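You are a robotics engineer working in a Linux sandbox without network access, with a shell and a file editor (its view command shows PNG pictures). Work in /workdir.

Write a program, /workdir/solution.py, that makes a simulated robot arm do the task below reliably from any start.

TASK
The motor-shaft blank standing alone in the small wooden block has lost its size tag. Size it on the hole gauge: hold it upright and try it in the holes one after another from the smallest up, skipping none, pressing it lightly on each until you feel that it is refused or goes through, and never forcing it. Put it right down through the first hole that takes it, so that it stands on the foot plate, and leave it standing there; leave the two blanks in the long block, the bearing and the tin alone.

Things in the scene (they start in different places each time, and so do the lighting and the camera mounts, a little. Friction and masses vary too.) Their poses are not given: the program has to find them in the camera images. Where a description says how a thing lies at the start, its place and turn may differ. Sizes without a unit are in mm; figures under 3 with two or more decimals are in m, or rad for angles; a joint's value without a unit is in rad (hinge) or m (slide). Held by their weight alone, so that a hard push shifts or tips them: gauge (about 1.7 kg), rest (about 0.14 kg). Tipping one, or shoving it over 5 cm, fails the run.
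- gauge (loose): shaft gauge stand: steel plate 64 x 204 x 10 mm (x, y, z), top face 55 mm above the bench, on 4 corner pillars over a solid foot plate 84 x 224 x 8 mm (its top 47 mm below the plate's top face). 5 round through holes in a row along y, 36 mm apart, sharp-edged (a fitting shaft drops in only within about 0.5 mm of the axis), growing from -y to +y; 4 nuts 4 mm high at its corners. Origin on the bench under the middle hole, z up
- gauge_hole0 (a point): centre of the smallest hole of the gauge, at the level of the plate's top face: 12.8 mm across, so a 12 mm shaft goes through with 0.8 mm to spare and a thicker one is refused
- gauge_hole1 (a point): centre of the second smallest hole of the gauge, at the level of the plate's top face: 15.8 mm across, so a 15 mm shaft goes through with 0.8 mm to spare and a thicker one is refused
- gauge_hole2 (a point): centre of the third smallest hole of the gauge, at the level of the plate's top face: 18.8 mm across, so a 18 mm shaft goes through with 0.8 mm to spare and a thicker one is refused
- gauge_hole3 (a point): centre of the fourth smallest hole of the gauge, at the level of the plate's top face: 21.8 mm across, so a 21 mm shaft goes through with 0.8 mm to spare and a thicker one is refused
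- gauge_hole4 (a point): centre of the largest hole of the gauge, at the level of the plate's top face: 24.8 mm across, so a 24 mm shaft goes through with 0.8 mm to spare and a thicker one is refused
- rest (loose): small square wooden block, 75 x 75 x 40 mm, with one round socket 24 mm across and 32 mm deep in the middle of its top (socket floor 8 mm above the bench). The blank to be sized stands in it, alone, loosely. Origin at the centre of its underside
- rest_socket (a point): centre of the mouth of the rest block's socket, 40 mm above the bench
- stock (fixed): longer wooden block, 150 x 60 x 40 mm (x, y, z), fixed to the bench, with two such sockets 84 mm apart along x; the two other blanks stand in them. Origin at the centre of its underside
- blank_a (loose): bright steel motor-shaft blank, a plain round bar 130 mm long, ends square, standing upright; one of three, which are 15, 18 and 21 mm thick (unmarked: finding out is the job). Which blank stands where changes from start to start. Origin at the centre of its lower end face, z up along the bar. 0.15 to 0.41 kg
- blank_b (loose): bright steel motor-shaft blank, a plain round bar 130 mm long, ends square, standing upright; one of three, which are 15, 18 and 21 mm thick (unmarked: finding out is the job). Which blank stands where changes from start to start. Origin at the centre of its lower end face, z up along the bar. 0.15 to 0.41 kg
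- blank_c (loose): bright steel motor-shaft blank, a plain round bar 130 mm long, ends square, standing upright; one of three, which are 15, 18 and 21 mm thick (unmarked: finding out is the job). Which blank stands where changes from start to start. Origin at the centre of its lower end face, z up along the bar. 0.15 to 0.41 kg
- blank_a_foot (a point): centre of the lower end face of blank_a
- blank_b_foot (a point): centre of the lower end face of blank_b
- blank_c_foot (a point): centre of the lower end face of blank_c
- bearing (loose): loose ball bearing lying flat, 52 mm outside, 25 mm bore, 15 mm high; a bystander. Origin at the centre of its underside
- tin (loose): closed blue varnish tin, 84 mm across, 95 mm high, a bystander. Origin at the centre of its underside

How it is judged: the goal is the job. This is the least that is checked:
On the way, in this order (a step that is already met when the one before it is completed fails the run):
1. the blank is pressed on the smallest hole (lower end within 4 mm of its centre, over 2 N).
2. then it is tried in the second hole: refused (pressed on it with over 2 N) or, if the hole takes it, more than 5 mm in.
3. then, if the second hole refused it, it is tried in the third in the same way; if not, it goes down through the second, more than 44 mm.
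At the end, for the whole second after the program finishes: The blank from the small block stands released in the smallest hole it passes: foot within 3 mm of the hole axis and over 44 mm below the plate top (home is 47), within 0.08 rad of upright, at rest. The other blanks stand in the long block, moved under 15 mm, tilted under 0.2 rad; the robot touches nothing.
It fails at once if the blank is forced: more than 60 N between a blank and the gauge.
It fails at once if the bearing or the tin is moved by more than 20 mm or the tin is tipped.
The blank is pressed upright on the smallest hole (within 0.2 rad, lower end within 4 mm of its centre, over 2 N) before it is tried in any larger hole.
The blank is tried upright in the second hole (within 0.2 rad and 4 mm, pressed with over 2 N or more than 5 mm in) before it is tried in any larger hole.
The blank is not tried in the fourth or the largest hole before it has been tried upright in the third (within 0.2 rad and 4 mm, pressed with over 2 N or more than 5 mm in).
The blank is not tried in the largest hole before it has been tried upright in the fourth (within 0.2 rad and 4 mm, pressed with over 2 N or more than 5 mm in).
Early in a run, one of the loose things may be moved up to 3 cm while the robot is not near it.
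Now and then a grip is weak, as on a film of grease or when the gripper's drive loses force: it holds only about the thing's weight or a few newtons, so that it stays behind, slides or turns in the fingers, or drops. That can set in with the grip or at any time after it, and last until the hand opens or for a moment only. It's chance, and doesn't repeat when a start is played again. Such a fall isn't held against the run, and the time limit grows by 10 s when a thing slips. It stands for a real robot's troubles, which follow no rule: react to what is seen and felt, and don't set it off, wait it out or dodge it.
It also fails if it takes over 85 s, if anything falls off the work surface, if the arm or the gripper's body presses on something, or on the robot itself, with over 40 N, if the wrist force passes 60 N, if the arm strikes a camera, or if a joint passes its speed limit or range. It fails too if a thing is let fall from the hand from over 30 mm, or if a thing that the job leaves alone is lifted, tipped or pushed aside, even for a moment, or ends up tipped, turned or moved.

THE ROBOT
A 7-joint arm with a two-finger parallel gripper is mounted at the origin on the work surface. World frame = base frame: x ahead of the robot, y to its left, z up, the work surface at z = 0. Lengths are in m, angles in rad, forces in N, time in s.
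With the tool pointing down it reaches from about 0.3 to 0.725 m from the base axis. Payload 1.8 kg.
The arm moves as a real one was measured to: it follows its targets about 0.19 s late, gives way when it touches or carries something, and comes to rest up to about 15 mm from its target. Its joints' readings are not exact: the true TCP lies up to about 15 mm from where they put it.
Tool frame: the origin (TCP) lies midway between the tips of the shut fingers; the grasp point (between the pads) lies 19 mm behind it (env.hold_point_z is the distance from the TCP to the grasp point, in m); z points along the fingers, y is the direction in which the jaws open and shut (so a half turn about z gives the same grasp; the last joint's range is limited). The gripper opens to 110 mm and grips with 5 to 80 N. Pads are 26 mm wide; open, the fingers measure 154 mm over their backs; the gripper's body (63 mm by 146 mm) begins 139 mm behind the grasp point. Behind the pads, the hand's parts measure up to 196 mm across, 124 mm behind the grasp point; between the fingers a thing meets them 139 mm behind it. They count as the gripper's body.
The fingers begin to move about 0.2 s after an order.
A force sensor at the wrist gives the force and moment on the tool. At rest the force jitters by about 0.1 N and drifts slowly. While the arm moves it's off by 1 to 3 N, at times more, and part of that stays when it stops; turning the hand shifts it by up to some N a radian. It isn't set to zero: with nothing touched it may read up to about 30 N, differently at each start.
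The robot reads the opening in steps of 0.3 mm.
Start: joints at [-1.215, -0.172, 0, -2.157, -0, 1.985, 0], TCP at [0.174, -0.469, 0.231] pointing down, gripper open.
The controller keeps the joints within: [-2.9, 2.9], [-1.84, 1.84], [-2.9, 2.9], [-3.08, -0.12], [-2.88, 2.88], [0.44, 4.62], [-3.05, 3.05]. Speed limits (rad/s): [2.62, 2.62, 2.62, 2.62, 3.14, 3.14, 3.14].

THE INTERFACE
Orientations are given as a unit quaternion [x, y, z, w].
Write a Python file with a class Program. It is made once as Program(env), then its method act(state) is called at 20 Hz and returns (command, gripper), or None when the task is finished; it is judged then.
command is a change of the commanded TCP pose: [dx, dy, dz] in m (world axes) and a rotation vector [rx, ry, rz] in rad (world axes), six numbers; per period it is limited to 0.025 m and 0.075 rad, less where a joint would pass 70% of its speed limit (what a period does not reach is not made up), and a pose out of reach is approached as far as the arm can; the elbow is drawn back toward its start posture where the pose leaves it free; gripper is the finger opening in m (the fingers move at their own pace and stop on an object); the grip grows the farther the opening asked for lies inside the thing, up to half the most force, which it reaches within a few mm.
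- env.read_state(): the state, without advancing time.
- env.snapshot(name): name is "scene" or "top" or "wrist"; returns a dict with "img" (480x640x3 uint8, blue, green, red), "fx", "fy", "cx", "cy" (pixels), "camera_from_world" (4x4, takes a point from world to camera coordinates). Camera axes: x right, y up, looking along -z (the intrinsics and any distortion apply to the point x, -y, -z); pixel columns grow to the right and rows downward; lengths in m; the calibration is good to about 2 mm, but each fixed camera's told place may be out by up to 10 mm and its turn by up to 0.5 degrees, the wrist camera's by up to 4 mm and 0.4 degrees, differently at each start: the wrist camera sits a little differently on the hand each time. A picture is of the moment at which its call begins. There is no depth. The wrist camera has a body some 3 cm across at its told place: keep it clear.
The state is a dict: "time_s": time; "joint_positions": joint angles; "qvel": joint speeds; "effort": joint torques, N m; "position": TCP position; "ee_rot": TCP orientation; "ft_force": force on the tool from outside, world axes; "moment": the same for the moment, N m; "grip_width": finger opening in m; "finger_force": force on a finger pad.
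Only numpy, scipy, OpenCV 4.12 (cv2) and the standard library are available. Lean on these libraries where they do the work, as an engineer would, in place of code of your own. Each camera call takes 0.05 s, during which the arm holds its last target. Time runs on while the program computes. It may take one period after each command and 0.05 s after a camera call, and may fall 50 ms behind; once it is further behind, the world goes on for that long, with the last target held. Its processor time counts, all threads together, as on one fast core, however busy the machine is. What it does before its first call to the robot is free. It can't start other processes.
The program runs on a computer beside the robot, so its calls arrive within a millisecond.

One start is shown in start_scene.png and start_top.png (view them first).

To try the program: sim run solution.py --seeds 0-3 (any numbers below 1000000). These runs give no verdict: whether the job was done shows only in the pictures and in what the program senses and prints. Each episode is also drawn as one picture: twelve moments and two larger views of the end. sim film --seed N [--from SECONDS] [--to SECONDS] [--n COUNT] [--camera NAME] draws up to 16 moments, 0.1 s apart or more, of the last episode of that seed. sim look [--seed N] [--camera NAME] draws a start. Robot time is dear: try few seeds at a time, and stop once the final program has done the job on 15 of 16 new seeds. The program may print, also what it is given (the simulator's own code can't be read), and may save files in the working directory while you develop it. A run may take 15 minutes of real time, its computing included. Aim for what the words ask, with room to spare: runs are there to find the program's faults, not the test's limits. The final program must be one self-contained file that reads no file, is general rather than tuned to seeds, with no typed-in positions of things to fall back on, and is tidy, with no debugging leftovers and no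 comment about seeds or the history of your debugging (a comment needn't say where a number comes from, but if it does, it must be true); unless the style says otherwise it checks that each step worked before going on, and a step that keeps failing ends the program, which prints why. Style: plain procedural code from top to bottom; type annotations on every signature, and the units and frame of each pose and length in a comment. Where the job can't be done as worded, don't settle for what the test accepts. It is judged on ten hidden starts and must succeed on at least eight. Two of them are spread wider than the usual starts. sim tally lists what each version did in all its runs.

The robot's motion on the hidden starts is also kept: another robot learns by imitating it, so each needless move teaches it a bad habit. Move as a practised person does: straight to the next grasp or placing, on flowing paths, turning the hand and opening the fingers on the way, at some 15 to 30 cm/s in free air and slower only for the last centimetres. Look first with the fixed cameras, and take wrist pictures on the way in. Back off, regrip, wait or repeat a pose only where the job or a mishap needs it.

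View /workdir/start_scene.png

View /workdir/start_top.png

```bash
cd /workdir; ls -la; sim --help; sim run --help; sim look --help; sim film --help; nproc; python3 -c "import cv2,scipy,sys;print(cv2.__version__,scipy.__version__,sys.version)"
```

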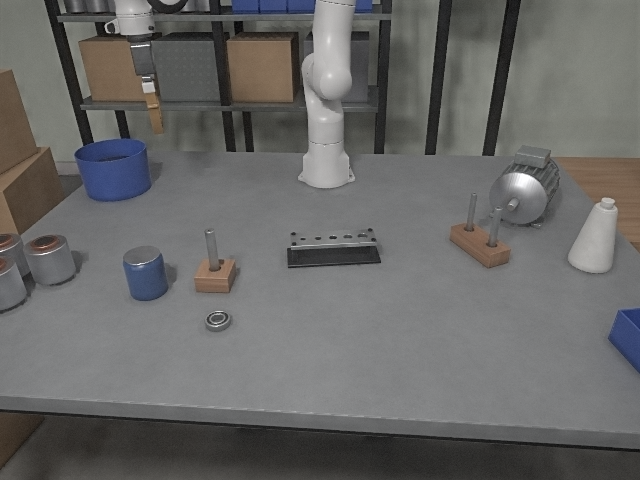

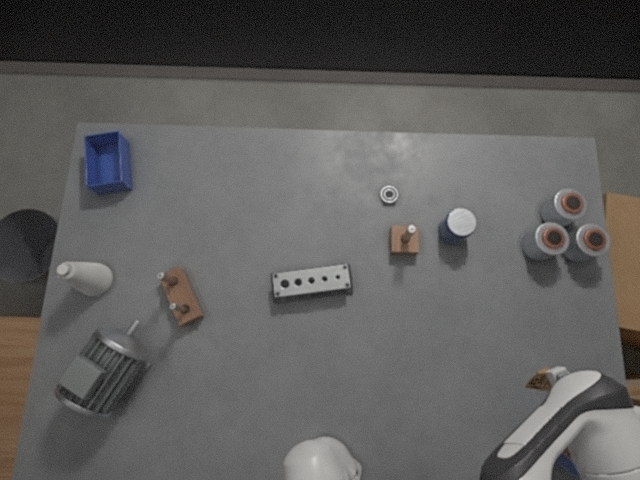

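```text
total 808
drwxr-xr-x  3 agent agent   4096 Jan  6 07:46 .
drwxr-xr-x 23 root  root    4096 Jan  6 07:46 ..
drwxr-xr-x  2 agent agent   4096 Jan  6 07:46 pics
-rw-r--r--  1 agent agent 366701 Jan  1  1970 start_scene.png
-rw-r--r--  1 agent agent 445278 Jan  1  1970 start_top.png
usage: sim [-h] {run,look,film,tally} ...

positional arguments:
  {run,look,film,tally}

options:
  -h, --help            show this help message and exit
usage: sim run [-h] [--seeds SEEDS] [--film] program

positional arguments:
  program

options:
  -h, --help     show this help message and exit
  --seeds SEEDS
  --film
usage: sim look [-h] [--seed SEED] [--camera CAMERA]

options:
  -h, --help       show this help message and exit
  --seed SEED
  --camera CAMERA
usage: sim film [-h] [--seed SEED] [--from START] [--to STOP] [--n N]
                [--camera CAMERA]

options:
  -h, --help       show this help message and exit
  --seed SEED
  --from START
  --to STOP
  --n N
  --camera CAMERA
4
4.12.0 1.16.1 3.13.15 (main, Aug  5 2026, 12:25:43) [GCC 15.3.0]
```

```bash
cd /workdir; ls pics; sim look --seed 1; sim look --seed 2 --camera wrist; ls pics
mkdir -p data
cat > probe.py <<'E'
import numpy as np, pickle, time
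class Program:
    def __init__(s, env):
        s.env=env
        d={n:env.snapshot(n) for n in ("scene","top","wrist")}
        d['state']=env.read_state()
        np.set_printoptions(precision=4,suppress=True)
        for n in ("scene","top","wrist"):
            print(n,{k:v for k,v in d[n].items() if k not in('img','camera_from_world')}); print(np.linalg.inv(d[n]['camera_from_world']))
        print(d['state'], env.hold_point_z, [a for a in dir(env) if a[0]!='_'])
        pickle.dump(d,open('/workdir/data/s%d.pkl'%int(time.time()*1000),'wb'))
    def act(s,st): return None
E
sim run probe.py --seeds 0-1; ls data
```

```text
picture: /workdir/pics/look_1.png
picture: /workdir/pics/look_2.png
look_1.png
look_2.png
seed 0: ran (1.45 s)
  peaks (forces smoothed over 0.04 s; joint_speed as a share of its limit): {'wrist_N': 0.05, 'joint_speed': 0.0}
  printed:
    scene {'fx': 494.12624224915294, 'fy': 494.12624224915294, 'cx': 318.5628079277313, 'cy': 241.51713620044742}
    [[-0.1236 -0.5304  0.8387  1.4921]
     [ 0.9923 -0.0743  0.0992  0.1252]
     [ 0.0097  0.8445  0.5355  0.6723]
     [ 0.      0.      0.      1.    ]]
    top {'fx': 429.7050943455754, 'fy': 429.7050943455754, 'cx': 323.4235236440332, 'cy': 244.61081976787213}
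    [[-0.0272  0.9748 -0.2214  0.2987]
     [-0.9996 -0.0271  0.0035 -0.0012]
     [-0.0026  0.2215  0.9752  1.1786]
     [ 0.      0.      0.      1.    ]]
    wrist {'fx': 384.1210670309474, 'fy': 384.1210670309474, 'cx': 315.1748540422817, 'cy': 238.87273964740908}
    [[-0.9377  0.3394  0.0747  0.2049]
     [-0.3475 -0.9163 -0.1989 -0.5329]
     [ 0.001  -0.2125  0.9772  0.4497]
     [ 0.      0.      0.      1.    ]]
    {'time_s': 0.15, 'joint_positions': array([-1.215 , -0.1691, -0.    , -2.1564,  0.    ,  1.985 , -0.    ]), 'qvel': array([ 0.0001,  0.0005, -0.0001,  0.0003,  0.0006,  0.0002, -0.    ]), 'effort': array([ -0.0084, -27.4865,  -0.2106,  25.2617,   0.7218,   2.6523,
            -0.0208]), 'position': array([ 0.1741, -0.4686,  0.23  ]), 'ee_rot': array([ 0.8211, -0.5708, -0.0009, -0.0007]), 'ft_force': array([ 2.8879,  5.4041, -9.0172]), 'moment': array([ 0.166 , -0.0176,  0.045 ]), 'finger_force': 0.0, 'grip_width': 0.11041} 0.0189 ['MotionError', 'hold_point_z', 'read_state', 'snapshot']
seed 1: ran (1.45 s)
  peaks (forces smoothed over 0.04 s; joint_speed as a share of its limit): {'wrist_N': 0.05, 'joint_speed': 0.0}
  printed:
    scene {'fx': 494.12624224915294, 'fy': 494.12624224915294, 'cx': 318.5628079277313, 'cy': 241.51713620044742}
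    [[-0.0956 -0.5155  0.8516  1.4967]
     [ 0.9954 -0.0581  0.0766  0.1049]
     [ 0.0099  0.8549  0.5186  0.6301]
     [ 0.      0.      0.      1.    ]]
    top {'fx': 429.7050943455754, 'fy': 429.7050943455754, 'cx': 323.4235236440332, 'cy': 244.61081976787213}
    [[-0.0386  0.9726 -0.2294  0.2762]
     [-0.9992 -0.0404 -0.0033  0.0109]
     [-0.0125  0.229   0.9733  1.1965]
     [ 0.      0.      0.      1.    ]]
    wrist {'fx': 384.1210670309474, 'fy': 384.1210670309474, 'cx': 315.1748540422817, 'cy': 238.87273964740908}
    [[-0.9377  0.3394  0.0747  0.2049]
     [-0.3475 -0.9163 -0.1989 -0.5329]
     [ 0.001  -0.2125  0.9772  0.4498]
     [ 0.      0.      0.      1.    ]]
    {'time_s': 0.15, 'joint_positions': array([-1.215 , -0.1691, -0.    , -2.1564, -0.    ,  1.985 , -0.    ]), 'qvel': array([-0.0004,  0.0004, -0.0001, -0.0003, -0.0002, -0.0001,  0.0001]), 'effort': array([ -0.051 , -27.4855,  -0.194 ,  25.2805,   0.7376,   2.666 ,
             0.0035]), 'position': array([ 0.1741, -0.4686,  0.23  ]), 'ee_rot': array([ 0.8211, -0.5708, -0.0009, -0.0006]), 'ft_force': array([ 0.7785, -5.2293, -2.3201]), 'moment': array([ 0.0073, -0.0043,  0.0012]), 'finger_force': 0.0, 'grip_width': 0.11041} 0.0189 ['MotionError', 'hold_point_z', 'read_state', 'snapshot']
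2 run
s1799221644461.pkl
s1799221645272.pkl
```

```bash
cd /workdir; sim run probe.py --seeds 2-15 >/dev/null; python3 - <<'E'
import pickle,glob,cv2,numpy as np
fs=sorted(glob.glob('data/s*.pkl'))
import os
for i,f in enumerate(fs): os.rename(f,'data/start%02d.pkl'%i)
D=[pickle.load(open('data/start%02d.pkl'%i,'rb')) for i in range(len(fs))]
for n in('top','scene'):
    ims=[d[n]['img'][60:400] if n=='top' else d[n]['img'][100:440] for d in D]
    cv2.imwrite('pics/m_%s.png'%n,np.vstack([np.hstack(ims[i*3:i*3+3]) for i in range(5)]))
E
```

View /workdir/pics/m_top.png

View /workdir/pics/m_scene.png

View /workdir/pics/look_2.png

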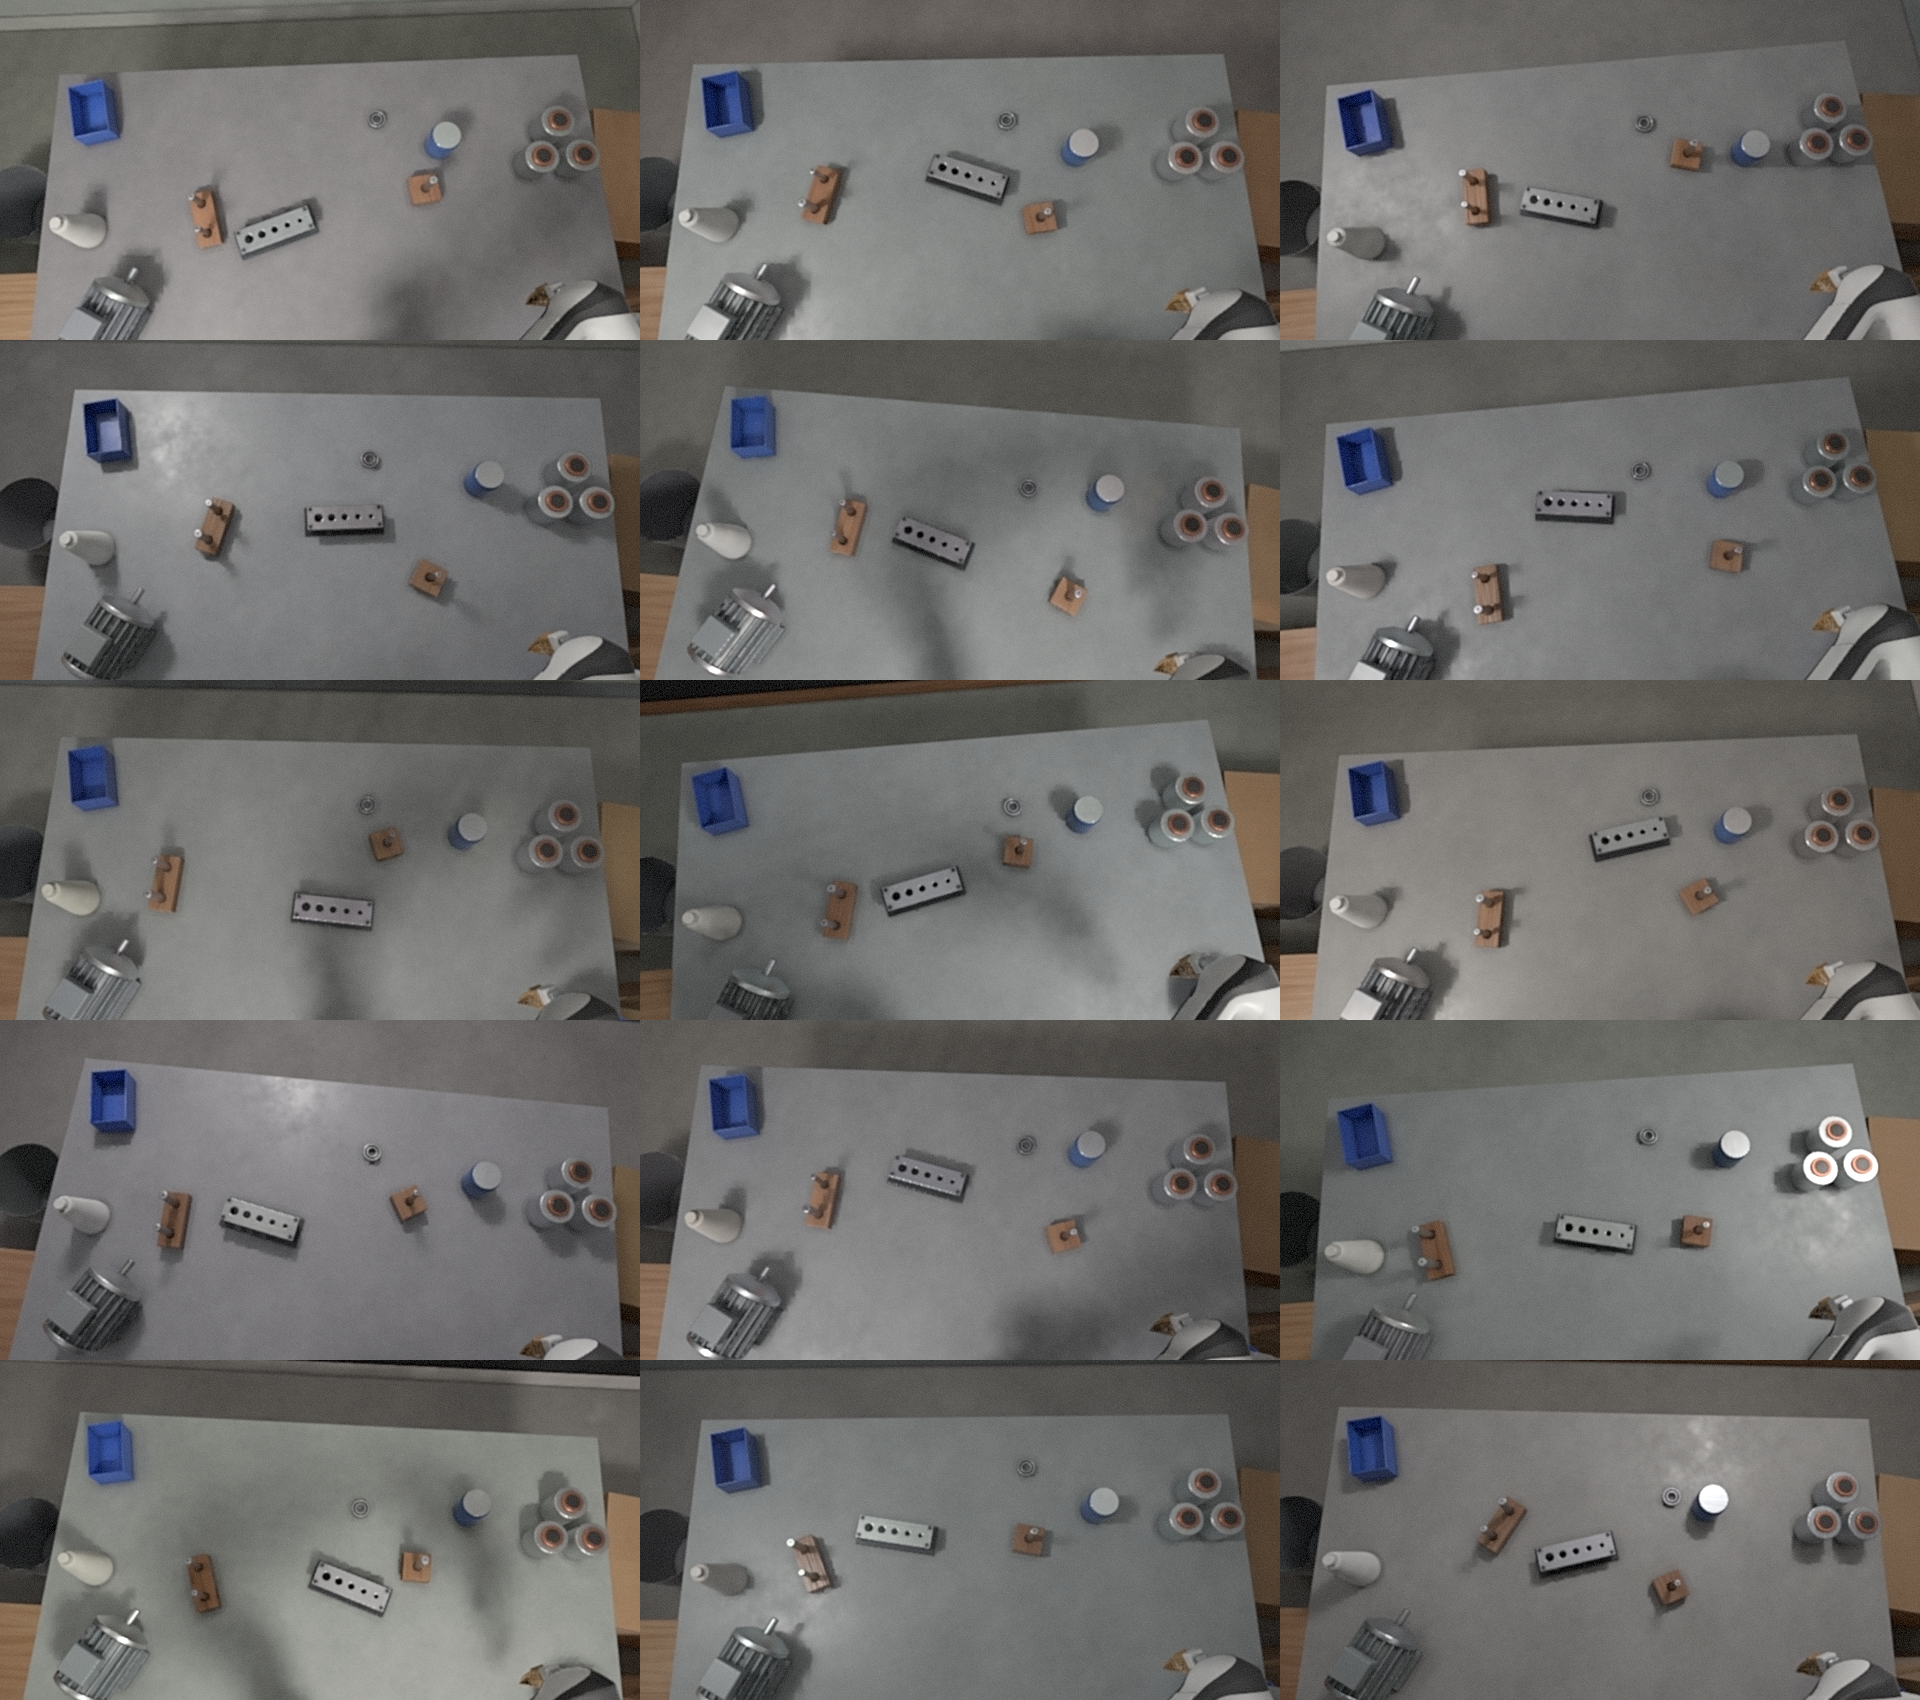

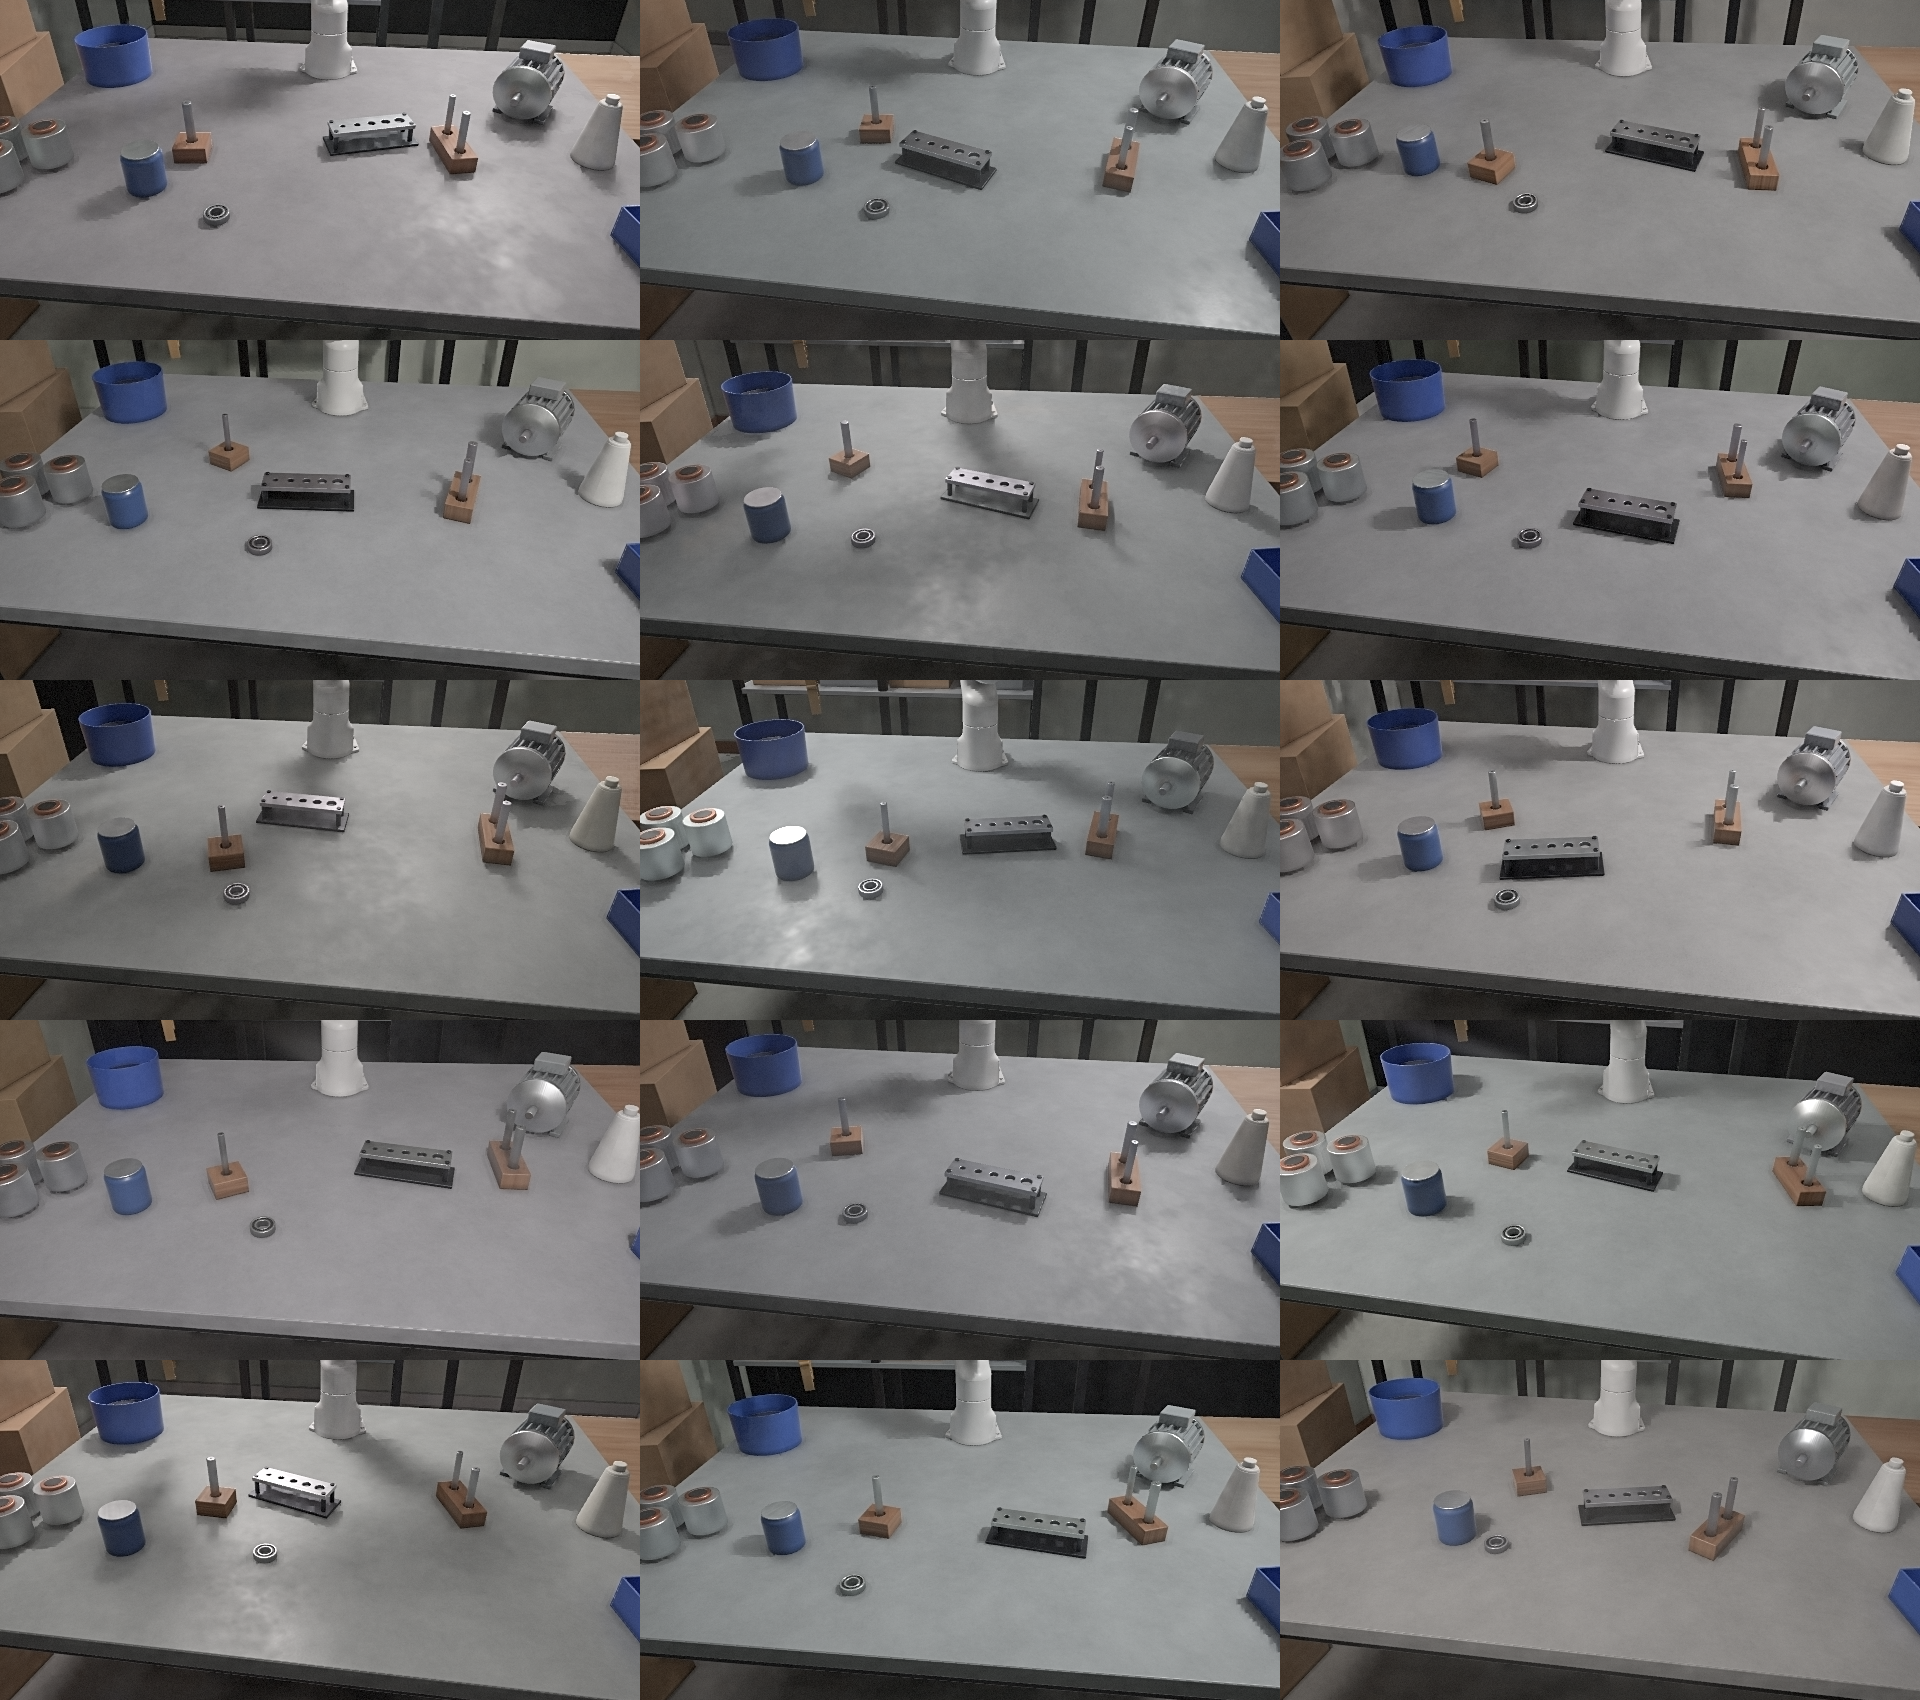

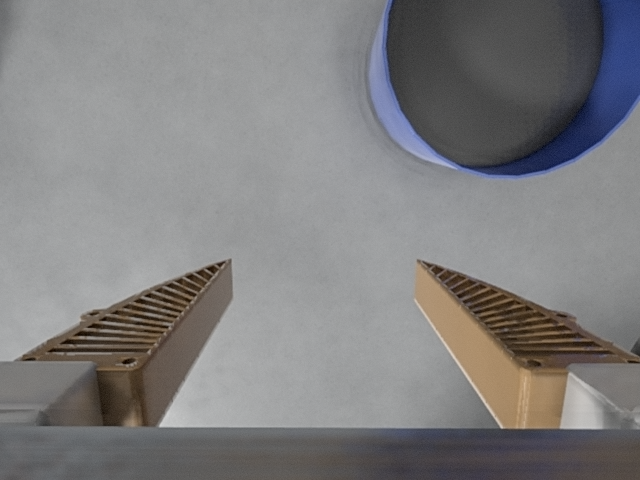

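```bash
cd /workdir; cat > vis0.py <<'E'
import numpy as np, cv2
from scipy.spatial.transform import Rotation as Rot
HOLE_D=np.array([12.8,15.8,18.8,21.8,24.8])*1e-3
HOLE_Y=np.arange(-2,3)*0.036
def project(shot,P):
    T=shot['camera_from_world']; c=P@T[:3,:3].T+T[:3,3]
    return np.stack([shot['cx']+shot['fx']*c[...,0]/-c[...,2], shot['cy']+shot['fy']*c[...,1]/c[...,2]],-1)
def plan_view(shot,img,z,lo,hi,res):
    xs=np.arange(lo[0],hi[0],res); ys=np.arange(lo[1],hi[1],res)
    X,Y=np.meshgrid(xs,ys); uv=project(shot,np.stack([X,Y,np.full_like(X,z)],-1)).astype(np.float32)
    return cv2.remap(img,uv[...,0],uv[...,1],cv2.INTER_LINEAR,borderMode=cv2.BORDER_REPLICATE)
LO=np.array([0.2,-0.55]);HI=np.array([0.85,0.55])
def find_gauge(shot):
    res=0.003
    g=cv2.cvtColor(shot['img'],cv2.COLOR_BGR2GRAY).astype(np.float32)
    v=np.log(plan_view(shot,g,0.055,LO,HI,res)+10)
    n=42; a=np.arange(-n,n+1)*res; X,Y=np.meshgrid(a,a); best=(-1,)
    out=[]
    for yaw in np.radians(np.arange(0,360,6)):
        x=X*np.cos(yaw)+Y*np.sin(yaw); y=-X*np.sin(yaw)+Y*np.cos(yaw)
        soft=lambda d: np.clip(0.5-d/0.004,0,1)
        t=soft(np.maximum(abs(x)-0.032,abs(y)-0.102))
        for d,h in zip(HOLE_D,HOLE_Y): t=t-soft(np.hypot(x,y-h)-d/2)
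        m=np.maximum(abs(x)-0.032,abs(y)-0.102)<0.005
        t=((t-t[m].mean())*m).astype(np.float32); t/=np.linalg.norm(t)
        r=cv2.matchTemplate(v,t,cv2.TM_CCORR); _,s,_,p=cv2.minMaxLoc(r)
        out.append((s,LO+(np.array(p)+n)*res,yaw))
    out.sort(key=lambda o:-o[0])
    return out
def find_rest(shot):
    res=0.002
    v=plan_view(shot,shot['img'],0.04,LO,HI,res).astype(np.float32)
    v=cv2.GaussianBlur(v,(0,0),1)
    m=((v[...,2]-v[...,0])/(v[...,2]+v[...,0]+10)>0.15).astype(np.uint8)
    m=cv2.morphologyEx(m,cv2.MORPH_CLOSE,np.ones((5,5),np.uint8))
    o=[]
    for c in cv2.findContours(m,cv2.RETR_EXTERNAL,cv2.CHAIN_APPROX_SIMPLE)[0]:
        (p,(w,h),a)=cv2.minAreaRect(c)
        if min(w,h)*res>0.04: o.append((LO+np.array(p)*res,w*res,h*res,a,cv2.contourArea(c)/(w*h)))
    return o
if __name__=='__main__':
    import pickle,time
    np.set_printoptions(precision=3,suppress=True)
    for i in range(16):
        d=pickle.load(open('data/start%02d.pkl'%i,'rb'));t=time.time()
        o=find_gauge(d['top']); b=o[0]
        flip=max(s for s,p,y in o if np.cos(y-b[2])<0)
        print(i,round(b[0],2),round(flip,2),b[1],np.degrees(b[2]).round(),round(time.time()-t,2),[np.r_[r[0],r[1:]] for r in find_rest(d['top'])])
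    s=d['state'];R=Rot.from_quat(s['ee_rot']).as_matrix();C=np.linalg.inv(d['wrist']['camera_from_world'])
    print(R.T@C[:3,:3],R.T@(C[:3,3]-s['position']))
E
python3 vis0.py
```

```text
0 11.83 10.15 [0.428 0.149] 18.0 0.07 [array([ 0.47 ,  0.339,  0.153,  0.067, 12.265,  0.86 ]), array([ 0.527, -0.262,  0.08 ,  0.082,  7.125,  0.786]), array([ 0.232, -0.525,  0.05 ,  0.044, 90.   ,  0.636])]
1 12.22 10.06 [ 0.578 -0.016] 342.0 0.07 [array([ 0.542,  0.378,  0.071,  0.149, 75.579,  0.899]), array([ 0.461, -0.206,  0.076,  0.081,  6.34 ,  0.799])]
2 11.27 10.13 [0.515 0.122] 342.0 0.07 [array([0.561, 0.348, 0.155, 0.065, 2.49 , 0.892]), array([ 0.626, -0.246,  0.08 ,  0.085, 71.565,  0.836])]
3 11.53 10.2 [ 0.554 -0.037] 0.0 0.07 [array([ 0.524,  0.319,  0.064,  0.144, 74.745,  0.821]), array([ 0.395, -0.267,  0.074,  0.075, 63.435,  0.915])]
4 12.26 10.01 [0.497 0.095] 342.0 0.07 [array([ 0.521,  0.332,  0.065,  0.149, 82.569,  0.871]), array([ 0.381, -0.277,  0.077,  0.075, 64.983,  0.759]), array([ 0.228, -0.529,  0.042,  0.044, 90.   ,  0.641])]
5 10.92 9.01 [0.608 0.071] 354.0 0.07 [array([0.393, 0.318, 0.138, 0.06 , 4.97 , 0.818]), array([ 0.426, -0.324,  0.077,  0.075, 71.565,  0.811])]
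6 10.24 8.84 [ 0.434 -0.034] 354.0 0.07 [array([ 0.497,  0.417,  0.069,  0.149, 85.03 ,  0.86 ]), array([ 0.622, -0.178,  0.079,  0.078, 18.435,  0.816])]
7 13.95 11.62 [0.497 0.104] 12.0 0.07 [array([ 0.465,  0.329,  0.065,  0.147, 76.504,  0.79 ]), array([ 0.578, -0.168,  0.074,  0.079, 77.471,  0.83 ])]
8 11.4 9.44 [ 0.644 -0.073] 12.0 0.07 [array([ 0.435,  0.316,  0.068,  0.148, 86.634,  0.857]), array([ 0.467, -0.251,  0.075,  0.083, 26.565,  0.837]), array([ 0.244, -0.529,  0.042,  0.048, 90.   ,  0.652])]
9 11.57 9.81 [0.491 0.185] 348.0 0.07 [array([ 0.467,  0.417,  0.062,  0.146, 90.   ,  0.848]), array([ 0.581, -0.21 ,  0.073,  0.075, 30.964,  0.851])]
10 8.98 7.42 [0.608 0.095] 348.0 0.06 [array([ 0.539,  0.38 ,  0.064,  0.147, 83.047,  0.86 ]), array([ 0.453, -0.281,  0.074,  0.079, 15.255,  0.821])]
11 15.09 12.58 [0.476 0.029] 348.0 0.06 [array([ 0.463,  0.459,  0.153,  0.071, 12.339,  0.808]), array([ 0.458, -0.24 ,  0.078,  0.078, 75.964,  0.81 ])]
12 13.85 11.34 [ 0.431 -0.061] 342.0 0.06 [array([ 0.42 ,  0.341,  0.154,  0.067, 18.435,  0.852]), array([ 0.498, -0.238,  0.08 ,  0.08 , 90.   ,  0.784])]
13 8.64 7.66 [0.59  0.203] 348.0 0.06 [array([ 0.567, -0.169,  0.071,  0.072, 78.69 ,  0.756])]
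14 14.19 12.01 [0.509 0.08 ] 12.0 0.07 [array([ 0.58 ,  0.285,  0.063,  0.148, 60.018,  0.819]), array([ 0.419, -0.178,  0.076,  0.077, 25.201,  0.816])]
15 11.65 9.84 [0.515 0.083] 342.0 0.06 [array([ 0.529,  0.305,  0.064,  0.15 , 83.66 ,  0.799]), array([ 0.354, -0.339,  0.075,  0.072, 71.565,  0.769])]
[[-0.001  0.978  0.21 ]
 [ 1.     0.001 -0.001]
 [-0.001  0.21  -0.978]] [ 0.071 -0.006 -0.22 ]
```

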